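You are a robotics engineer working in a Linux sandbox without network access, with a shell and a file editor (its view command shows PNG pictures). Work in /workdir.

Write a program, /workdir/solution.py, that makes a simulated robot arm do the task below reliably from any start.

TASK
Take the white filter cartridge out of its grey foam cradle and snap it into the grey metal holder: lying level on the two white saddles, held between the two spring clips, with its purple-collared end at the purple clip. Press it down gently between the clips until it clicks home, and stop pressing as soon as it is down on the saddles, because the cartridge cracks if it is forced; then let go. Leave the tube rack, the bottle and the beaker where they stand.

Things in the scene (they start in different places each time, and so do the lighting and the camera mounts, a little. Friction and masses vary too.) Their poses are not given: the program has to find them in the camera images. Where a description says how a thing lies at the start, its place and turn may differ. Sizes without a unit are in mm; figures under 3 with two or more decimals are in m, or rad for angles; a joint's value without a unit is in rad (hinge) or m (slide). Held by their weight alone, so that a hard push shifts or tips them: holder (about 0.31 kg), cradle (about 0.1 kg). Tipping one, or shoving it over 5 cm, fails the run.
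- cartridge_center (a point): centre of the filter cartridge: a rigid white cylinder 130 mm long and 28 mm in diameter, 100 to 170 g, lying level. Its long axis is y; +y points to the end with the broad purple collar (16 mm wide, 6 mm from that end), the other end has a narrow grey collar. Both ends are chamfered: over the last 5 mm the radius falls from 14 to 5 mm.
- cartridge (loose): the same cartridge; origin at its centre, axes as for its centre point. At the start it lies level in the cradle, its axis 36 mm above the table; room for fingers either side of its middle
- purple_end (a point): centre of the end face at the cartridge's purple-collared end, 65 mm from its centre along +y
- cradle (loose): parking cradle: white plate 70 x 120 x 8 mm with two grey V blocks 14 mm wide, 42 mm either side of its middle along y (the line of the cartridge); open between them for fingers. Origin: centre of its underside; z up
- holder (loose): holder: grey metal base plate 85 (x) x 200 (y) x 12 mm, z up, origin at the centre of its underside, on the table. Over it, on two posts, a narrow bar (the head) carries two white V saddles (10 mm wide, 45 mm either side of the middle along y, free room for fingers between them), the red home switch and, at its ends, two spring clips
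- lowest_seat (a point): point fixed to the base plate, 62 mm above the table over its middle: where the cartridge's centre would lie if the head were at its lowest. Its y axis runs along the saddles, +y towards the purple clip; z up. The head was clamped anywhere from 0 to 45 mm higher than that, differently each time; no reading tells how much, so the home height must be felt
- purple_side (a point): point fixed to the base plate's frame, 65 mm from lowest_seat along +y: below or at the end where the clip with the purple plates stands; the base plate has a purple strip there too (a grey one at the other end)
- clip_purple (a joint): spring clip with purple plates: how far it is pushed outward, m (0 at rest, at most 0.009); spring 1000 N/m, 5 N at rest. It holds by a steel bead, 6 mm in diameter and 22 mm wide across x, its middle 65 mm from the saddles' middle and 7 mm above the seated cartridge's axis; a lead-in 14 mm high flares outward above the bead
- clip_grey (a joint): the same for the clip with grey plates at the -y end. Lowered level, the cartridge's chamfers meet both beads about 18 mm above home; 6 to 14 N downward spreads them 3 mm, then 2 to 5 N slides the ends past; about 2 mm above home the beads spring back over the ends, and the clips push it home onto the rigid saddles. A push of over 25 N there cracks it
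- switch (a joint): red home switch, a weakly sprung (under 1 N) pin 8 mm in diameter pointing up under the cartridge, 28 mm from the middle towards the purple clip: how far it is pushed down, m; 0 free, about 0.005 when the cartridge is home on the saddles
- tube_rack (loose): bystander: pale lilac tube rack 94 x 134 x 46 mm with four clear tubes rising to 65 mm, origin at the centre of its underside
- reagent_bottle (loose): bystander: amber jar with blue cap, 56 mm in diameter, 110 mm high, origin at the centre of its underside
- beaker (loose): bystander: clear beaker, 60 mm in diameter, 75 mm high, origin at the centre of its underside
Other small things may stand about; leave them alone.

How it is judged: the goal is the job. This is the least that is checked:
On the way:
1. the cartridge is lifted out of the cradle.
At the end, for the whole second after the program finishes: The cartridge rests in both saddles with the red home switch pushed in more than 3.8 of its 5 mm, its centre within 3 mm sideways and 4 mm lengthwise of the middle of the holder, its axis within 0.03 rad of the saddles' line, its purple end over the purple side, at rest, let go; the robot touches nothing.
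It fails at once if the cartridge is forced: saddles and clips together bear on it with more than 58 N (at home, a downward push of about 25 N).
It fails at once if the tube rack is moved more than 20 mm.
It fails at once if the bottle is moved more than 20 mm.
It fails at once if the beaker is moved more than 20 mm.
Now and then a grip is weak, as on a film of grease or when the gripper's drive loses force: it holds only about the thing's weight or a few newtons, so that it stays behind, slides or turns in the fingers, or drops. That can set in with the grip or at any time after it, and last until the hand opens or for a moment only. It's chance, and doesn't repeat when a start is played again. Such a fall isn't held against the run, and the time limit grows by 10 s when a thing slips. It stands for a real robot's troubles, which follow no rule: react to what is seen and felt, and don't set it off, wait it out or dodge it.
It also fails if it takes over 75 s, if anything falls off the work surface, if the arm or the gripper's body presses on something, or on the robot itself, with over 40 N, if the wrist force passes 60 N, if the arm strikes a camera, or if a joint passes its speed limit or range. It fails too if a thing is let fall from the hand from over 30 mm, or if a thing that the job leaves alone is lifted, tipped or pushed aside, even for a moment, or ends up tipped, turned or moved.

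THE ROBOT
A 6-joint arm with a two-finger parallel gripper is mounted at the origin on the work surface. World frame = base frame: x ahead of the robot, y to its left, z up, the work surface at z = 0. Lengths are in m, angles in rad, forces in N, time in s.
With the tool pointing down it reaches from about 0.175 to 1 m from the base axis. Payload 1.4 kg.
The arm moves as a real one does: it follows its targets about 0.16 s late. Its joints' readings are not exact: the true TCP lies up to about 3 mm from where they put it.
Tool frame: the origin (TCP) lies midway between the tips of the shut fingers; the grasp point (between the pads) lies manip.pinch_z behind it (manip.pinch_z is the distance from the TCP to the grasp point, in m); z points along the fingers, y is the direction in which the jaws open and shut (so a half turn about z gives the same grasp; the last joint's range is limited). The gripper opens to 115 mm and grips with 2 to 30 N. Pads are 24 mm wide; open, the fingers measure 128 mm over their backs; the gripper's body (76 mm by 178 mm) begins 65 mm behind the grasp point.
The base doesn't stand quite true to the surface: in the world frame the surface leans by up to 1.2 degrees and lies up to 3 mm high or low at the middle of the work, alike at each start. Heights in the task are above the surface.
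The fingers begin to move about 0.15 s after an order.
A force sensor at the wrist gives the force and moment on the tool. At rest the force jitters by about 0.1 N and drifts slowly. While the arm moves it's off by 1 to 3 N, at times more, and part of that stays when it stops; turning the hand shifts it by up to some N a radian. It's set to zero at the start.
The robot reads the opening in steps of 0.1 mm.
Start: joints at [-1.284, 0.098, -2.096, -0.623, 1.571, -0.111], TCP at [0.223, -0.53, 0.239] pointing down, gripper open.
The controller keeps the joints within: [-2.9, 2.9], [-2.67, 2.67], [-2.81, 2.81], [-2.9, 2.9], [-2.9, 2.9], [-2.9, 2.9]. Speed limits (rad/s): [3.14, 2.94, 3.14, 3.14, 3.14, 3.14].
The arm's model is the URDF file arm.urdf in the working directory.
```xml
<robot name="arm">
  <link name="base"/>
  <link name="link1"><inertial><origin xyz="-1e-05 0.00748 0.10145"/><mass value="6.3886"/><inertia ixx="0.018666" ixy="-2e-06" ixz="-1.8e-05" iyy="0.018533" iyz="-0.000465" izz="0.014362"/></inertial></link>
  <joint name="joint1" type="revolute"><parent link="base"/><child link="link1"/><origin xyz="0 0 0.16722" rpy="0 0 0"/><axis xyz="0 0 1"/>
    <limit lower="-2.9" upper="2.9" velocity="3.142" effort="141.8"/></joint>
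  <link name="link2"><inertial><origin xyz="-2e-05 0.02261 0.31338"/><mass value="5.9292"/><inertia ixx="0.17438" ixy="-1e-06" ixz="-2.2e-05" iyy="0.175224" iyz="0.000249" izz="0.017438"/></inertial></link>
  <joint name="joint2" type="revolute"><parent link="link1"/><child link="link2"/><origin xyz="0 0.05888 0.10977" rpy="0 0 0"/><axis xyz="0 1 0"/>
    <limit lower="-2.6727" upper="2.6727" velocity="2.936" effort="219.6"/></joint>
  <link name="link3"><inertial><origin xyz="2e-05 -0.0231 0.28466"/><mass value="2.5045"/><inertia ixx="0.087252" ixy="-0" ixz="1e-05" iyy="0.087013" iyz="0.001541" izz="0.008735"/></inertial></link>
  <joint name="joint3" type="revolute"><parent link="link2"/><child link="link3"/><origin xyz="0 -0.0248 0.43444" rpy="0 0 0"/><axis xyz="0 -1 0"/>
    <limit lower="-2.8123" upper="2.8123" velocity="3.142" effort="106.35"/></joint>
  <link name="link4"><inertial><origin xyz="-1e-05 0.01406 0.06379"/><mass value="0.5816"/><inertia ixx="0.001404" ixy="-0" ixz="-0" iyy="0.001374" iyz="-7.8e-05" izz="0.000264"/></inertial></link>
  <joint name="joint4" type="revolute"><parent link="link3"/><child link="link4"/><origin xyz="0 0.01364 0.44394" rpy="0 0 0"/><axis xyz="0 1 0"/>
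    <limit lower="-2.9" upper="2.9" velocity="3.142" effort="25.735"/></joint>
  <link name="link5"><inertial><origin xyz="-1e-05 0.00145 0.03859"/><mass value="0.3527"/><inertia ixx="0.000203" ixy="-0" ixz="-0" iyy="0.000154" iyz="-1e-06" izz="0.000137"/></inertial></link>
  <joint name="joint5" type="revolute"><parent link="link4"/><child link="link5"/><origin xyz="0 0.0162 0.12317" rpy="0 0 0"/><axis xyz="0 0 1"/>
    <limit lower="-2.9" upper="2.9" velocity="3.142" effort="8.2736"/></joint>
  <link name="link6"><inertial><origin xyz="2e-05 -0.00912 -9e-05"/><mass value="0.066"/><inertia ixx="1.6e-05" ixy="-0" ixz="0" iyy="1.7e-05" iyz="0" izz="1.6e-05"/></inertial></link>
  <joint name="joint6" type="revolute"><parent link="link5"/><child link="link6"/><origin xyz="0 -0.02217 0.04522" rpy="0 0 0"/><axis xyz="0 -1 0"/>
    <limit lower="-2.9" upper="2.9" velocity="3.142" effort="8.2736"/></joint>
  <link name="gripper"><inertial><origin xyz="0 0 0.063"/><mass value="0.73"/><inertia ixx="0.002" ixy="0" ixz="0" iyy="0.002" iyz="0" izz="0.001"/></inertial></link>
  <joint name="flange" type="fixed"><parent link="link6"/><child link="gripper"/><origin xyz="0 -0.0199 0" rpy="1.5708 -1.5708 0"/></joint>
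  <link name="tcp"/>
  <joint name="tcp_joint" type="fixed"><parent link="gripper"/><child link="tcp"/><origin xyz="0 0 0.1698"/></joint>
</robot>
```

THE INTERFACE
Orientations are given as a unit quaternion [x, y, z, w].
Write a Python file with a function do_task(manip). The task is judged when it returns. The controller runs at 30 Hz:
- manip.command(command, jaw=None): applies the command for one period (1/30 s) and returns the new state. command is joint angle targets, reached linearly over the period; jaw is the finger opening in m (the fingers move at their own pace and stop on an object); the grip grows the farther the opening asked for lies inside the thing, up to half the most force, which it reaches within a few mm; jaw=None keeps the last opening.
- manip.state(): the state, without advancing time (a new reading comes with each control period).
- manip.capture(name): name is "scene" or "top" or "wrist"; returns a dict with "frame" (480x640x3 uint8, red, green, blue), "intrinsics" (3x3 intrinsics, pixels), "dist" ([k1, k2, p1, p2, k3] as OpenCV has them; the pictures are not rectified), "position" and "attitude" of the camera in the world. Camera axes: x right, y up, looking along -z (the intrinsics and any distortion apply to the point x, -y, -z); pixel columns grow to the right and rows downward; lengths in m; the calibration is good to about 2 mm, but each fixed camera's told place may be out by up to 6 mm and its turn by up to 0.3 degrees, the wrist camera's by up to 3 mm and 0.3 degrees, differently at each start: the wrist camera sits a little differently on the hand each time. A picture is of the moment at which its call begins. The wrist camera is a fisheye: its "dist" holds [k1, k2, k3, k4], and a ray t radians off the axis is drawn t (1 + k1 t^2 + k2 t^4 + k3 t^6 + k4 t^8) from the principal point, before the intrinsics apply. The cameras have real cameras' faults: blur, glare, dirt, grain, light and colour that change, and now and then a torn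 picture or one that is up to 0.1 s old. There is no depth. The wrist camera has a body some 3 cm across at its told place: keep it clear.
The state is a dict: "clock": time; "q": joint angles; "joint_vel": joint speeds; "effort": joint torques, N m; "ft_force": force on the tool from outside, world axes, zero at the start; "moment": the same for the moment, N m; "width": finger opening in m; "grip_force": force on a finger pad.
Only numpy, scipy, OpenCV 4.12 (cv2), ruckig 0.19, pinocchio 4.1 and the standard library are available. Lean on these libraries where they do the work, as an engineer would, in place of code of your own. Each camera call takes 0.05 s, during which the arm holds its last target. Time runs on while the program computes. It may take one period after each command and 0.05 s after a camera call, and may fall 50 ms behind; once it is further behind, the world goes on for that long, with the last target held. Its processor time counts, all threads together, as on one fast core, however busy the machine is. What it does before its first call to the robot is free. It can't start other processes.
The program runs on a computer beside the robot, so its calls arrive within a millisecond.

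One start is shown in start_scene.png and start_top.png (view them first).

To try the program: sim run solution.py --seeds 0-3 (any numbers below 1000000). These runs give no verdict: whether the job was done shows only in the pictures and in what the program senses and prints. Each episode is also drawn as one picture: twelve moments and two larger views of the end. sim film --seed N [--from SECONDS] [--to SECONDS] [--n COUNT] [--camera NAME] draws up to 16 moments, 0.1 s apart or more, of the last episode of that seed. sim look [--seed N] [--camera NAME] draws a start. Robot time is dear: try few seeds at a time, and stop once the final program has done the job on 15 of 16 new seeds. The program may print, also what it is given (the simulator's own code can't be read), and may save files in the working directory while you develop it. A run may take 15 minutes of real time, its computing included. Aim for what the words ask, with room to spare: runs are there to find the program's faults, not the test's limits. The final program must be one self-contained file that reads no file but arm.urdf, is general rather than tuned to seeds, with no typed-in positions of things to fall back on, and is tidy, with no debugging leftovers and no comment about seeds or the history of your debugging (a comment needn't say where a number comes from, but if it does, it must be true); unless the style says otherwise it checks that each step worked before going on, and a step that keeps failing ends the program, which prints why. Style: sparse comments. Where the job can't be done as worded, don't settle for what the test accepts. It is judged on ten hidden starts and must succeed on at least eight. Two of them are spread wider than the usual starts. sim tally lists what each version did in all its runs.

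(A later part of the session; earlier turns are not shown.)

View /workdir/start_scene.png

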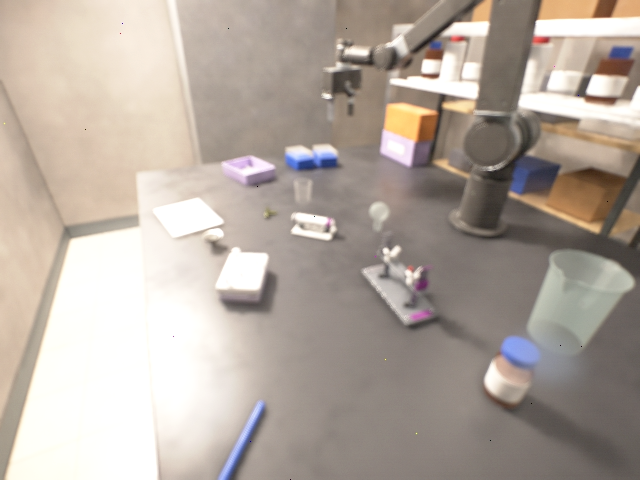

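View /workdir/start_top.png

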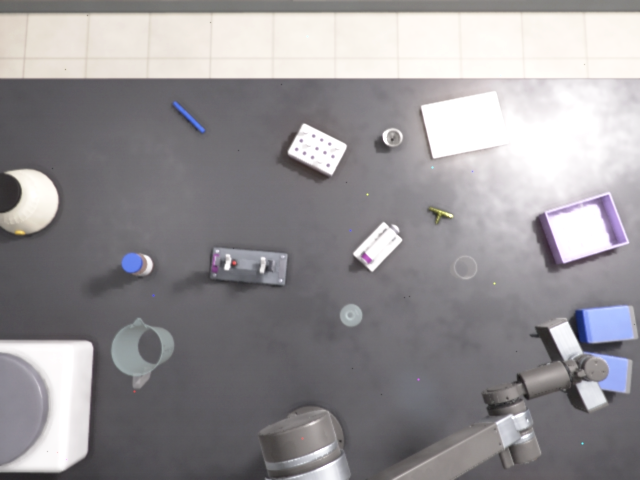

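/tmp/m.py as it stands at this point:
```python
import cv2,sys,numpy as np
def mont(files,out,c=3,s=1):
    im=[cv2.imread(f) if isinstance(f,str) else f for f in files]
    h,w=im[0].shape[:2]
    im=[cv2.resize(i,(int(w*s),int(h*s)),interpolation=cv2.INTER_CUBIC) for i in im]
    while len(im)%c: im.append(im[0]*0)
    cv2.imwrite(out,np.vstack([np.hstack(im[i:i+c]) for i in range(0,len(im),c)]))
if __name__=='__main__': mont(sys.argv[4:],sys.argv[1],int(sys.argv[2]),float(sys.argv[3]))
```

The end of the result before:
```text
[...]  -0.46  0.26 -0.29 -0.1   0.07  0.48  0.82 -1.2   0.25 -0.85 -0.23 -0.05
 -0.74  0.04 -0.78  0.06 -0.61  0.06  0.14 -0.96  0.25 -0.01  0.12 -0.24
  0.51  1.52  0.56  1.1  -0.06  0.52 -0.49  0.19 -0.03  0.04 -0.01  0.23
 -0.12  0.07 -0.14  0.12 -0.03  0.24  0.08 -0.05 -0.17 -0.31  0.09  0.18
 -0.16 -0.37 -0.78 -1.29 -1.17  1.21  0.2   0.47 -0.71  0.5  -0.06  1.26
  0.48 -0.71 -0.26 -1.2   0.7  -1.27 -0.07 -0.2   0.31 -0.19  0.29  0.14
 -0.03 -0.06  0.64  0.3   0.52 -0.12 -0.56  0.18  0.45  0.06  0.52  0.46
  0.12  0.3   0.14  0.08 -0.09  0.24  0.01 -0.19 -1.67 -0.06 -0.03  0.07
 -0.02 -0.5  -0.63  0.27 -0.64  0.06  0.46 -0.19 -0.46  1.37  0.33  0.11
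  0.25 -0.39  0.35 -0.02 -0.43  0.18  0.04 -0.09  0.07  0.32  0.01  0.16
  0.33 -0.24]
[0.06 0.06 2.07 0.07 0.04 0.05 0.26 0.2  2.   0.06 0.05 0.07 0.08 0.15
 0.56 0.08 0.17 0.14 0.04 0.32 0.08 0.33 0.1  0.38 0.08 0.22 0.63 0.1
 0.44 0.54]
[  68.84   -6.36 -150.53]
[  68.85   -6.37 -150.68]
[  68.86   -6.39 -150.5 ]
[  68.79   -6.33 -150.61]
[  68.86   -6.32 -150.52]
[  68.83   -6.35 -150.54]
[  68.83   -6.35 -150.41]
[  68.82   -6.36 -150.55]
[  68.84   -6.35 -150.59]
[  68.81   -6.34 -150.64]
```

```bash
cd /workdir; mkdir -p data/top; cp pics/look_[1-8].png data/top/; cp start_top.png data/top/; for s in $(seq 10 33); do f=$(sim look --seed $s --camera top | awk '{print $2}'); cp $f data/top/s$s.png; done; python3 -c "
import glob,cv2,sys;sys.path.insert(0,'/tmp');from m import *
mont([cv2.imread(f)[120:330,130:510] for f in sorted(glob.glob('data/top/s??.png'))],'/tmp/a.png',4,1.3)
import pickle
o=pickle.load(open('data/p1.pk','rb'));im=[c['frame'][...,::-1].copy() for c in o]
z=lambda i,x,y,w,h:cv2.convertScaleAbs(im[i][y:y+h,x:x+w],alpha=1.3)
mont([z(7,245,130,160,290),z(8,245,130,160,290),z(9,245,140,160,290)],'/tmp/b.png',3,4)
"
```

View /tmp/a.png

View /tmp/b.png

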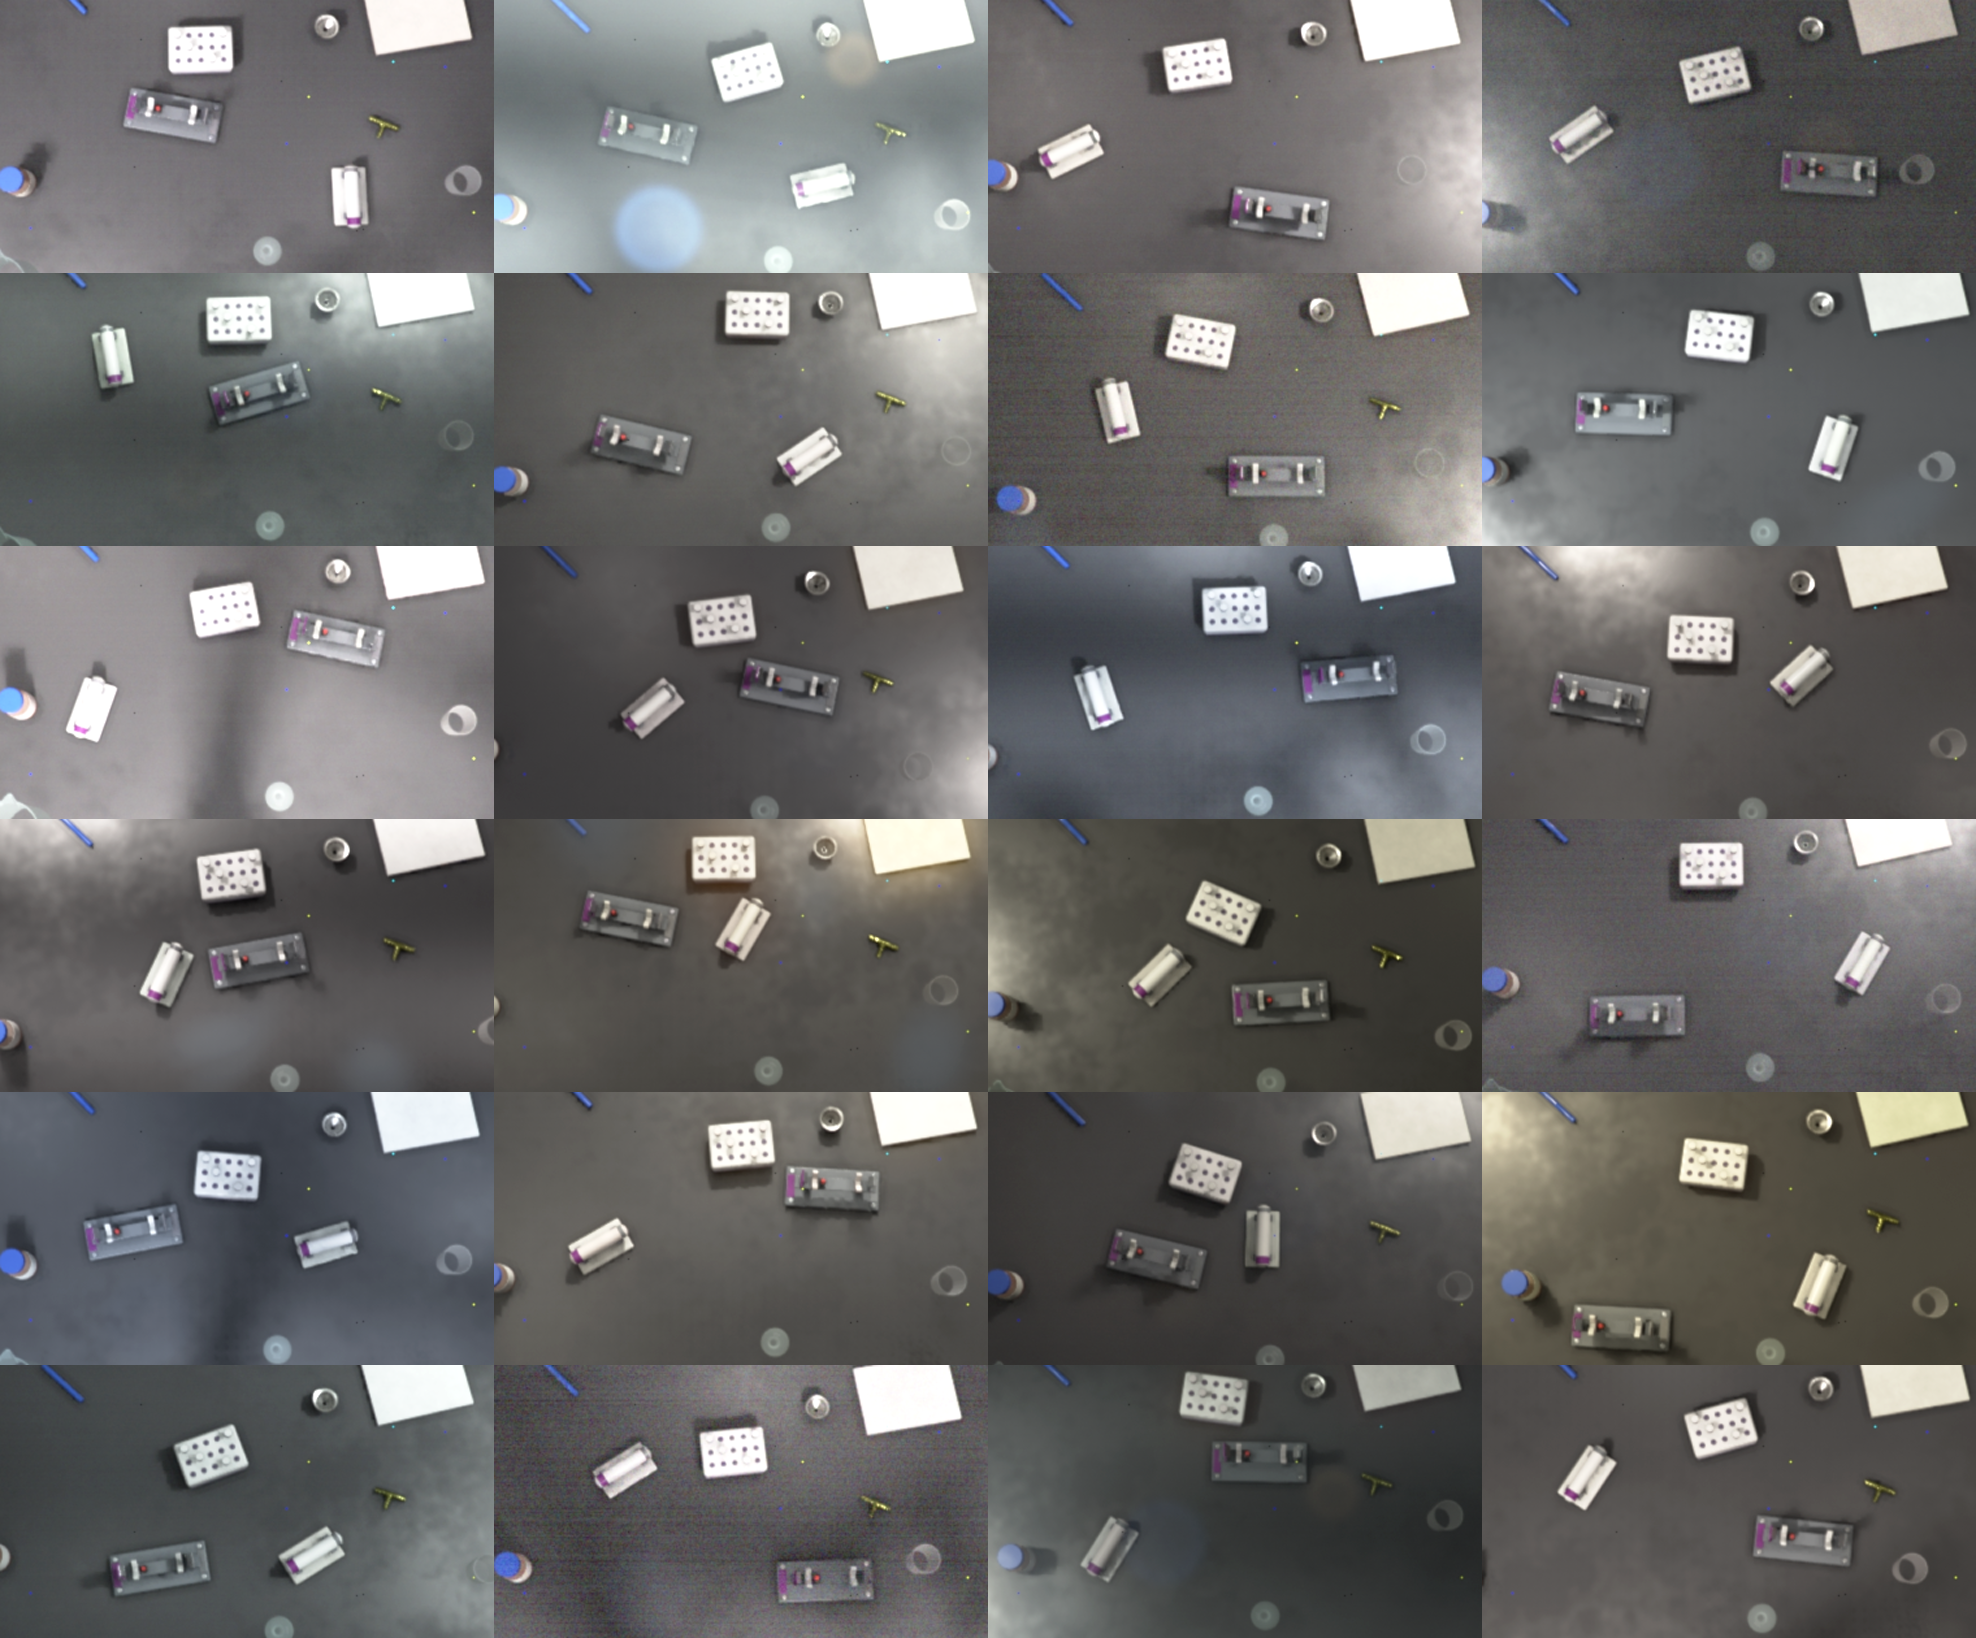

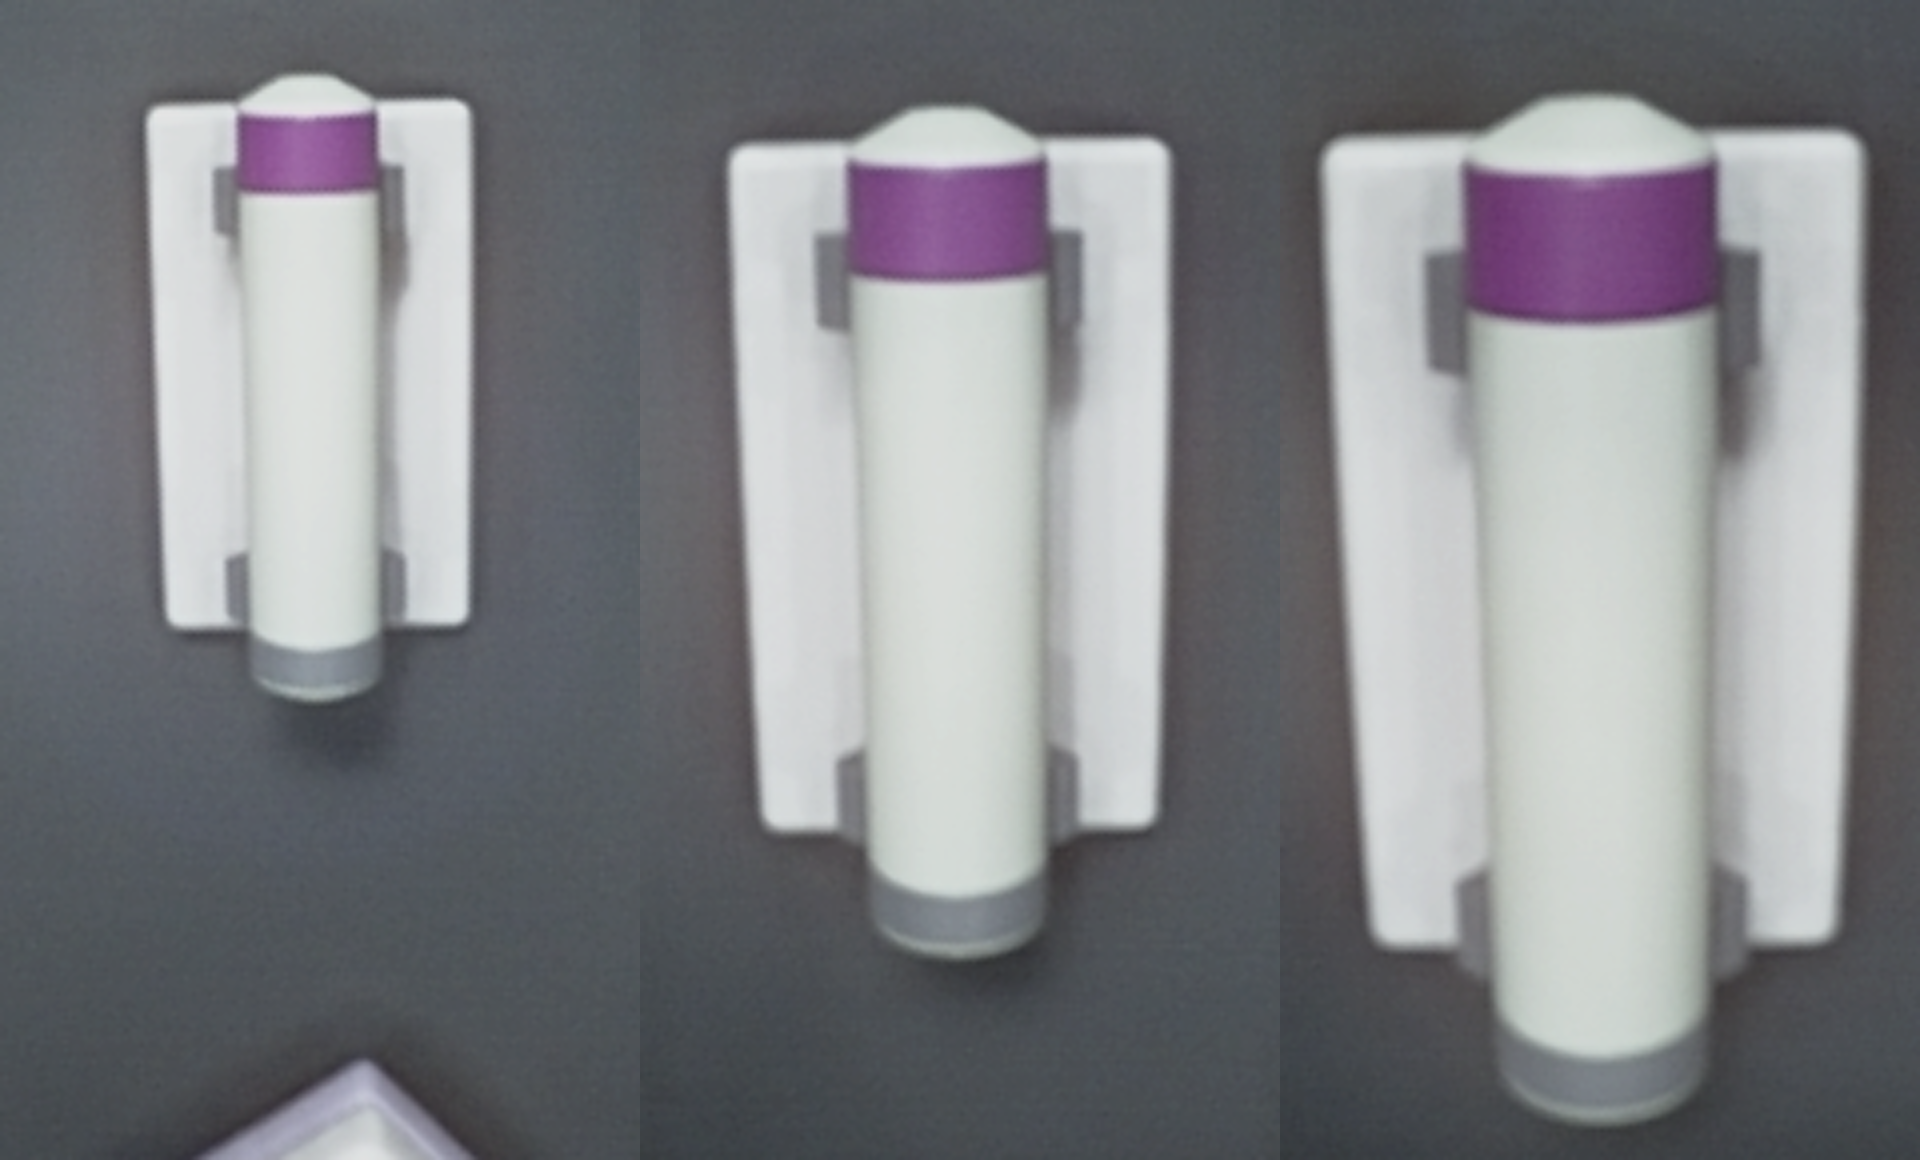

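```bash
cd /workdir; cat > dev/vision.py <<'E'
"""Move the filter cartridge from its cradle into the spring-clip holder."""
from collections import namedtuple

import cv2
import numpy as np
import pinocchio as pin
import ruckig
from scipy.optimize import least_squares
from scipy.spatial.transform import Rotation

cv2.setNumThreads(1)

MM = 1e-3
DEG = np.pi / 180
RADIUS = 14 * MM
LIGHT, PURPLE, RED = range(3)


def pose(xyz=(0, 0, 0), rotvec=(0, 0, 0)):
    return pin.SE3(pin.exp3(np.array(rotvec, float)), np.array(xyz, float))


def apply(frame, points):
    return points @ frame.rotation.T + frame.translation


def unit(v):
    return v / np.linalg.norm(v, axis=-1, keepdims=True)


def upright(centre, axis, up):
    """Frame with y along the axis and z as near to up as that allows."""
    x = unit(np.cross(axis, up))
    return pin.SE3(np.column_stack([x, axis, np.cross(x, axis)]), np.array(centre))


# ---------------------------------------------------------------- vision

class View:
    """A picture as lightness, purple and red maps, and the camera that took it."""

    def __init__(self, shot, hand=None):
        self.K, self.dist = np.array(shot["intrinsics"]), np.array(shot["dist"])
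        self.fisheye = len(self.dist) == 4
        turn = Rotation.from_quat(shot["attitude"]).as_matrix() @ np.diag([1.0, -1, -1])
        self.told = self.camera = pin.SE3(turn, np.array(shot["position"]))
        self.hand = hand
        r, g, b = cv2.split(cv2.GaussianBlur(shot["frame"].astype(np.float32), (0, 0), 0.8))
        purple, red = np.minimum(r, b) - g, r - np.maximum(g, b)
        self.maps = cv2.merge([g] + [np.maximum(m - np.median(m[::8, ::8]), 0) for m in (purple, red)])

    def remount(self, mount):
        self.camera = self.told * pose(mount[:3], mount[3:])
        return self

    def project(self, points):
        p = apply(self.camera.inverse(), points.reshape(-1, 3))
        p[:, 2] = np.maximum(p[:, 2], 0.01)
        if self.fisheye:
            uv = cv2.fisheye.distortPoints((p[:, :2] / p[:, 2:])[None], self.K, self.dist)
        else:
            uv = cv2.projectPoints(p, np.zeros(3), np.zeros(3), self.K, self.dist)[0]
        return uv.reshape(*points.shape[:-1], 2)

    def point_at(self, pixel, height):
        undistort = cv2.fisheye.undistortPoints if self.fisheye else cv2.undistortPoints
        xy = undistort(np.array([[pixel]], float), self.K, self.dist).ravel()
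        ray, eye = self.camera.rotation @ [*xy, 1], self.camera.translation
        return eye + ray * (height - eye[2]) / ray[2]

    def sample(self, pixels):
        return cv2.remap(self.maps, pixels.astype(np.float32), None, cv2.INTER_LINEAR,
                         borderMode=cv2.BORDER_REPLICATE)

    def spots(self, channel, size, height, count):
        """Strongest spots of a colour that are about `size` across at this height."""
        sigma = 0.3 * size * self.K[0, 0] / (self.camera.translation[2] - height)
        step = max(1, int(sigma / 2))
        m = cv2.resize(self.maps[..., channel], None, fx=1 / step, fy=1 / step, interpolation=cv2.INTER_AREA)
        m = cv2.GaussianBlur(m, (0, 0), sigma / step) - cv2.GaussianBlur(m, (0, 0), 2.5 * sigma / step)
        rows, cols = np.nonzero((m == cv2.dilate(m, np.ones((7, 7)))) & (m > 1))
        best = np.argsort(-m[rows, cols])[:count]
        return (np.column_stack([cols, rows])[best] + 0.5) * step - 0.5


# Probes are rows of x, y, z (mm) and the lightness, purple and red expected there.
def probes(xs, ys, z, looks):
    return [(x, y, z, *looks) for x in xs for y in ys]


def holder_probes(seat):
    return np.array(
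        probes([0], [28] * 3, seat - 9, (0, 0, 1))
        + probes([-15, -8, 0, 8, 15], [-45, 45], seat - 9, (1, 0, 0))
        + probes([-8, 8], [-58, -25, -10, 5, 15, 58], seat - 20, (0, 0, 0))
        + probes([-29, 29], [-45, 0, 28, 45], seat - 9, (0, 0, 0))
        + probes([-19, 0, 19], [89], 12, (0, 1, 0))
        + probes([-19, 19], [-89], 12, (0, 0, 0)))


def cartridge_probes(axis):
    return np.array(
        probes([0, -7, 7], [51, 47, 55], axis + 12, (0.3, 1, 0))
        + probes([-8, 0, 8], [-44, -32, -20, -5, 10, 25, 36], axis + 12, (1, 0, 0))
        + probes([-7, 0, 7], [-55], axis + 12, (0.5, 0, 0))
        + probes([-20, 20], [-42, 42], axis - 8, (0.4, 0, 0))
        + probes([-42, 42], [-50, -25, 0, 25, 50], max(axis - 28, 0), (0, 0, 0))
        + probes([-20, 0, 20], [-76, 76], axis, (0, 0, 0)))


def search(view, model, heights, channel, size, count):
    """Lay a model's first probe on each colour spot, at every turn; best matches first."""
    turns = Rotation.from_euler("z", np.arange(0, 360, 3)[:, None], degrees=True).as_matrix()
    found = []
    for pixel in view.spots(channel, size, np.mean(heights) * MM, count):
        matches = []
        for height in heights:
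            table = model(height)
            points = table[:, :3] * MM @ turns.transpose(0, 2, 1)
            origins = view.point_at(pixel, table[0, 2] * MM) - points[:, 0]
            seen = view.sample(view.project(points + origins[:, None]))
            used = table[:, 3:].any(axis=0)
            seen = (seen - seen.mean(axis=1, keepdims=True))[..., used]
            want = (table[:, 3:] - table[:, 3:].mean(axis=0))[:, used]
            spread = np.sqrt((seen ** 2).sum(axis=1) + len(table)) * np.linalg.norm(want, axis=0)
            scores = np.clip((seen * want).sum(axis=1) / spread, 0, 1).prod(axis=1) ** (1 / used.sum())
            k = scores.argmax()
            matches.append((scores[k], pin.SE3(turns[k], origins[k] + [0, 0, height * MM]), height * MM))
        found.append(max(matches, key=lambda m: m[0]))
    return sorted(found, key=lambda m: -m[0])


# Edges are rows of a point, a second point along the edge, the map it shows in and its sign.
# Seen from above they run anticlockwise round their patch, which is high in the map if sign > 0.
def edge(corners, channel, sign=1, step=2.5):
    rows = []
    for a, b in zip(np.array(corners[:-1], float), np.array(corners[1:], float)):
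        n = max(1, int(np.linalg.norm(b - a) / step))
        points = a + (b - a) * (np.arange(n)[:, None] + 0.5) / n
        rows.append(np.column_stack([points * MM, (points + unit(b - a)) * MM, [[channel, sign]] * n]))
    return np.vstack(rows)


def arc(centre, u, v, radius, start, stop, count, channel, sign=1):
    t = np.linspace(start, stop, count)[:, None]
    points = np.array(centre) + radius * (np.cos(t) * u + np.sin(t) * v)
    along = np.sign(stop - start) * (np.cos(t) * v - np.sin(t) * u)
    return np.column_stack([points * MM, (points + along) * MM, [[channel, sign]] * count])


X, Y, Z = np.eye(3)


def base_edges(eye):
    """Edges of the holder's base plate, from the centre of its underside."""
    rows = [edge([(25, 82, 12), (25, 96, 12), (-25, 96, 12), (-25, 82, 12)], PURPLE)]
    for s in (-1, 1):
        rows.append(edge([(42 * s, -90 * s, 11), (42 * s, 90 * s, 11)], LIGHT, step=10))
        for y in (-88, 88):
            rows.append(arc((32 * s, y, 14.5), X, Y, 5, 0, 1.8 * np.pi, 10, LIGHT))
    return np.vstack(rows)


def head_edges(eye):
    """Outlines of the saddles, switch and purple clip, from the centre of a seated cartridge."""
    away = np.arctan2(28 - eye[1], -eye[0])
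    rows = [arc((0, 28, -9), X, Y, 4, away - 1.7, away + 1.7, 14, RED)]
    for y in (-45, 45):
        for s in (-1, 1):
            rows.append(edge([(19.8 * s, y - 4 * s, -7.9), (19.8 * s, y + 4 * s, -7.9)], LIGHT, step=1.3))
            face = y + 5 * s
            hidden = (eye[1] - face) * s < 0
            wing = [(19.8, -7.9), (15.6, -2.7), (6, -15)] if hidden else [(19.8, -7.9), (14, -15)]
            rows.append(edge([(x * s, face, z) for x, z in wing], LIGHT))
            rows.append(edge([(-x * s, face, z) for x, z in wing[::-1]], LIGHT))
    return np.vstack(rows)


def cartridge_edges(eye):
    """Outline and collar edges of the cartridge, from its centre."""
    up = unit(eye * [1, 0, 1])
    side = np.cross(Y, up)
    rim = np.arccos(14 / max(np.hypot(eye[0], eye[2]), 20))
    rows = []
    for y0, y1, r, channel, step in ((-50, 42, 14, LIGHT, 3), (44, 58, 14.2, PURPLE, 1.5)):
        for s in (-1, 1):
            at = r * (np.cos(rim) * up + s * np.sin(rim) * side)
            rows.append(edge([at + y0 * Y, at + y1 * Y][::s], channel, step=step))
    for y, channel, sign, s in ((59, PURPLE, 1, 1), (43, PURPLE, 1, -1), (43, LIGHT, 1, 1),
                                (-51, LIGHT, 1, -1), (-59, LIGHT, -1, -1)):
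        rows.append(arc(y * Y, up, side, 14.2, 1.1 * s, -1.1 * s, 12, channel, sign))
    return np.vstack(rows)


def match_edges(view, frame, model, reach):
    """Pair a model's edge points with the strongest fitting edge within reach (pixels)."""
    rows = model(frame.actInv(view.camera.translation) / MM)
    at = view.project(apply(frame, rows[:, :3]))
    along = unit(view.project(apply(frame, rows[:, 3:6])) - at)
    normal = along[:, ::-1] * [-1, 1]
    offsets = np.arange(-reach - 2, reach + 3.0)
    line = at[:, None] + offsets[:, None] * normal[:, None]
    index = np.arange(len(rows))
    profile = sum(view.sample(line + k * along[:, None]) for k in (-1, 0, 1))[index, :, rows[:, 6].astype(int)] / 3
    fall = (profile[:, :-2] - profile[:, 2:]) * rows[:, 7:]
    peak = (fall[:, 1:-1] >= fall[:, :-2]) & (fall[:, 1:-1] > fall[:, 2:])
    k = (fall[:, 1:-1] * peak * np.exp(-(offsets[2:-2] / reach) ** 2)).argmax(axis=1)
    a, b, c = (fall[index, k + j] for j in range(3))
    shift = offsets[2:-2][k] + 0.5 * (a - c) / np.minimum(a - 2 * b + c, -1e-6)
    inside = ((at > 3) & (at < np.array(view.maps.shape[1::-1]) - 3)).all(axis=1)
    good = peak[index, k] & (b > 3) & inside
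    weight = np.minimum(b / 15, 1)
    return rows[good, :3], (at + shift[:, None] * normal)[good], (normal * weight[:, None])[good], \
        np.mean(good & (np.abs(shift) < 1.2))


def fit_edges(scene, x, sigma, reaches):
    """Fit parameters with a zero-mean prior; scene(x) yields (view, frame, model) for each part."""
    def residuals(u):
        errors = [((view.project(apply(frame, points)) - pixels) * normals).sum(axis=1)
                  for (view, frame, _), (points, pixels, normals, _) in zip(scene(u * sigma), pairs) if len(points)]
        return np.concatenate(errors + [u])

    def loss(z):
        # Cauchy loss on the edges, plain squares on the prior.
        rho = np.array([np.log1p(z), 1 / (1 + z), np.zeros_like(z)])
        rho[0, -len(x):], rho[1, -len(x):] = z[-len(x):], 1
        return rho

    for reach in reaches:
        pairs = [match_edges(*part, reach) for part in scene(x)]
        x = sigma * least_squares(residuals, x / sigma, loss=loss, f_scale=reach / 5, max_nfev=4,
                                  x_scale="jac").x
    return x, np.array([match_edges(*part, 3)[3] for part in scene(x)])


Holder = namedtuple("Holder", "base seat")


def fit_holder(views, guess, mount=None):
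    """Fit the holder, and the wrist camera's mounting error unless that is given."""
    def unpack(x):
        base = guess.base * pose(x[:3], x[3:6])
        rise = guess.base.actInv(guess.seat).translation[2] + x[6]
        return Holder(base, base * pose((0, 0, rise))), x[7:] if mount is None else mount

    def scene(x):
        holder, error = unpack(x)
        return [part for v in views
                for part in ((v.remount(error), holder.base, base_edges), (v, holder.seat, head_edges))]

    sigma = [20 * MM, 20 * MM, 3 * MM, DEG, DEG, 10 * DEG, 20 * MM]
    if mount is None:
        sigma += [2 * MM, 2 * MM, 0.5 * MM] + [0.1 * DEG] * 3
    x, support = fit_edges(scene, np.zeros(len(sigma)), np.array(sigma), (12, 8, 5, 3, 3))
    return *unpack(x), support


def fit_cartridge(views, guess, sigma, reaches=(12, 8, 5, 3)):
    """Fit the cartridge; sigma bounds its shift along x, y, z, its pitch and its turn."""
    def unpack(x):
        return guess * pose(x[:3], (x[3], 0, x[4]))

    x, support = fit_edges(lambda x: [(v, unpack(x), cartridge_edges) for v in views],
                           np.zeros(5), np.array(sigma), reaches)
    return unpack(x), support.min()
E
cat > dev/ttop.py <<'E'
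import sys,glob,pickle,time;sys.path[:0]=['dev','/tmp']
from vision import *;from m import mont
d=pickle.load(open(glob.glob('data/p0*')[0],'rb'))['top'];ims=[]
for f in sorted(glob.glob('data/top/*.png')):
    im=cv2.imread(f);d['frame']=im[...,::-1].copy();t=time.process_time();v=View(d)
    H=search(v,holder_probes,(70,100),RED,8*MM,12);C=search(v,cartridge_probes,(36,),PURPLE,20*MM,20)
    print(f,[round(h[0],2) for h in H[:3]],[round(h[0],2) for h in C[:3]],round(time.process_time()-t,2))
    for L,c in((H,(0,0,255)),(C,(0,255,0))):
        a,b=v.project(apply(L[0][1],np.array([[0,-.065,0],[0,.065,0]]))).round().astype(int);cv2.arrowedLine(im,a,b,c,1)
    ims.append(im[120:330,130:510])
mont(ims,'/tmp/a.png',5,1)
E
python3 dev/ttop.py
```

View /tmp/a.png

```text
data/top/look_1.png [np.float64(0.95), np.float64(0.35), np.float64(0.35)] [np.float64(0.97), np.float64(0.82), np.float64(0.79)] 0.19
data/top/look_2.png [np.float64(0.9), np.float64(0.53), np.float64(0.51)] [np.float64(0.97), np.float64(0.75), np.float64(0.73)] 0.21
data/top/look_3.png [np.float64(0.96), np.float64(0.65), np.float64(0.45)] [np.float64(0.96), np.float64(0.74), np.float64(0.73)] 0.17
data/top/look_4.png [np.float64(0.93), np.float64(0.58), np.float64(0.31)] [np.float64(0.97), np.float64(0.81), np.float64(0.63)] 0.16
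data/top/look_5.png [np.float64(0.9), np.float64(0.45), np.float64(0.25)] [np.float64(0.96), np.float64(0.8), np.float64(0.8)] 0.17
data/top/look_6.png [np.float64(0.93), np.float64(0.56), np.float64(0.55)] [np.float64(0.96), np.float64(0.76), np.float64(0.67)] 0.14
data/top/look_7.png [np.float64(0.95), np.float64(0.45), np.float64(0.42)] [np.float64(0.96), np.float64(0.74), np.float64(0.64)] 0.16
data/top/look_8.png [np.float64(0.96), np.float64(0.5), np.float64(0.44)] [np.float64(0.97), np.float64(0.63), np.float64(0.63)] 0.15
data/top/s10.png [np.float64(0.95), np.float64(0.43), np.float64(0.35)] [np.float64(0.96), np.float64(0.73), np.float64(0.66)] 0.17
data/top/s11.png [np.float64(0.9), np.float64(0.3), np.float64(0.22)] [np.float64(0.94), np.float64(0.66), np.float64(0.65)] 0.14
data/top/s12.png [np.float64(0.92), np.float64(0.57), np.float64(0.42)] [np.float64(0.95), np.float64(0.8), np.float64(0.66)] 0.2
data/top/s13.png [np.float64(0.92), np.float64(0.45), np.float64(0.45)] [np.float64(0.96), np.float64(0.82), np.float64(0.68)] 0.18
data/top/s14.png [np.float64(0.89), np.float64(0.6), np.float64(0.4)] [np.float64(0.96), np.float64(0.73), np.float64(0.7)] 0.21
data/top/s15.png [np.float64(0.93), np.float64(0.57), np.float64(0.48)] [np.float64(0.96), np.float64(0.73), np.float64(0.69)] 0.19
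data/top/s16.png [np.float64(0.92), np.float64(0.53), np.float64(0.51)] [np.float64(0.97), np.float64(0.71), np.float64(0.64)] 0.2
data/top/s17.png [np.float64(0.91), np.float64(0.39), np.float64(0.34)] [np.float64(0.97), np.float64(0.83), np.float64(0.6)] 0.19
data/top/s18.png [np.float64(0.94), np.float64(0.44), np.float64(0.41)] [np.float64(0.94), np.float64(0.7), np.float64(0.65)] 0.22
data/top/s19.png [np.float64(0.94), np.float64(0.46), np.float64(0.44)] [np.float64(0.97), np.float64(0.71), np.float64(0.67)] 0.19
data/top/s20.png [np.float64(0.95), np.float64(0.41), np.float64(0.36)] [np.float64(0.97), np.float64(0.79), np.float64(0.75)] 0.21
data/top/s21.png [np.float64(0.85), np.float64(0.56), np.float64(0.47)] [np.float64(0.96), np.float64(0.72), np.float64(0.61)] 0.19
data/top/s22.png [np.float64(0.95), np.float64(0.44), np.float64(0.41)] [np.float64(0.97), np.float64(0.72), np.float64(0.63)] 0.22
data/top/s23.png [np.float64(0.93), np.float64(0.4), np.float64(0.31)] [np.float64(0.96), np.float64(0.68), np.float64(0.66)] 0.19
data/top/s24.png [np.float64(0.95), np.float64(0.54), np.float64(0.38)] [np.float64(0.96), np.float64(0.7), np.float64(0.62)] 0.21
data/top/s25.png [np.float64(0.93), np.float64(0.56), np.float64(0.56)] [np.float64(0.96), np.float64(0.69), np.float64(0.62)] 0.19
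data/top/s26.png [np.float64(0.94), np.float64(0.4), np.float64(0.37)] [np.float64(0.97), np.float64(0.74), np.float64(0.69)] 0.21
data/top/s27.png [np.float64(0.91), np.float64(0.41), np.float64(0.37)] [np.float64(0.95), np.float64(0.7), np.float64(0.65)] 0.19
data/top/s28.png [np.float64(0.93), np.float64(0.54), np.float64(0.53)] [np.float64(0.96), np.float64(0.75), np.float64(0.67)] 0.19
data/top/s29.png [np.float64(0.92), np.float64(0.68), np.float64(0.63)] [np.float64(0.96), np.float64(0.72), np.float64(0.66)] 0.13
data/top/s30.png [np.float64(0.92), np.float64(0.47), np.float64(0.45)] [np.float64(0.97), np.float64(0.68), np.float64(0.67)] 0.17
data/top/s31.png [np.float64(0.97), np.float64(0.51), np.float64(0.49)] [np.float64(0.97), np.float64(0.74), np.float64(0.6)] 0.17
data/top/s32.png [np.float64(0.95), np.float64(0.4), np.float64(0.36)] [np.float64(0.94), np.float64(0.84), np.float64(0.6)] 0.16
data/top/s33.png [np.float64(0.96), np.float64(0.47), np.float64(0.42)] [np.float64(0.97), np.float64(0.78), np.float64(0.68)] 0.13
data/top/start_top.png [np.float64(0.93), np.float64(0.48), np.float64(0.45)] [np.float64(0.95), np.float64(0.76), np.float64(0.71)] 0.16
```

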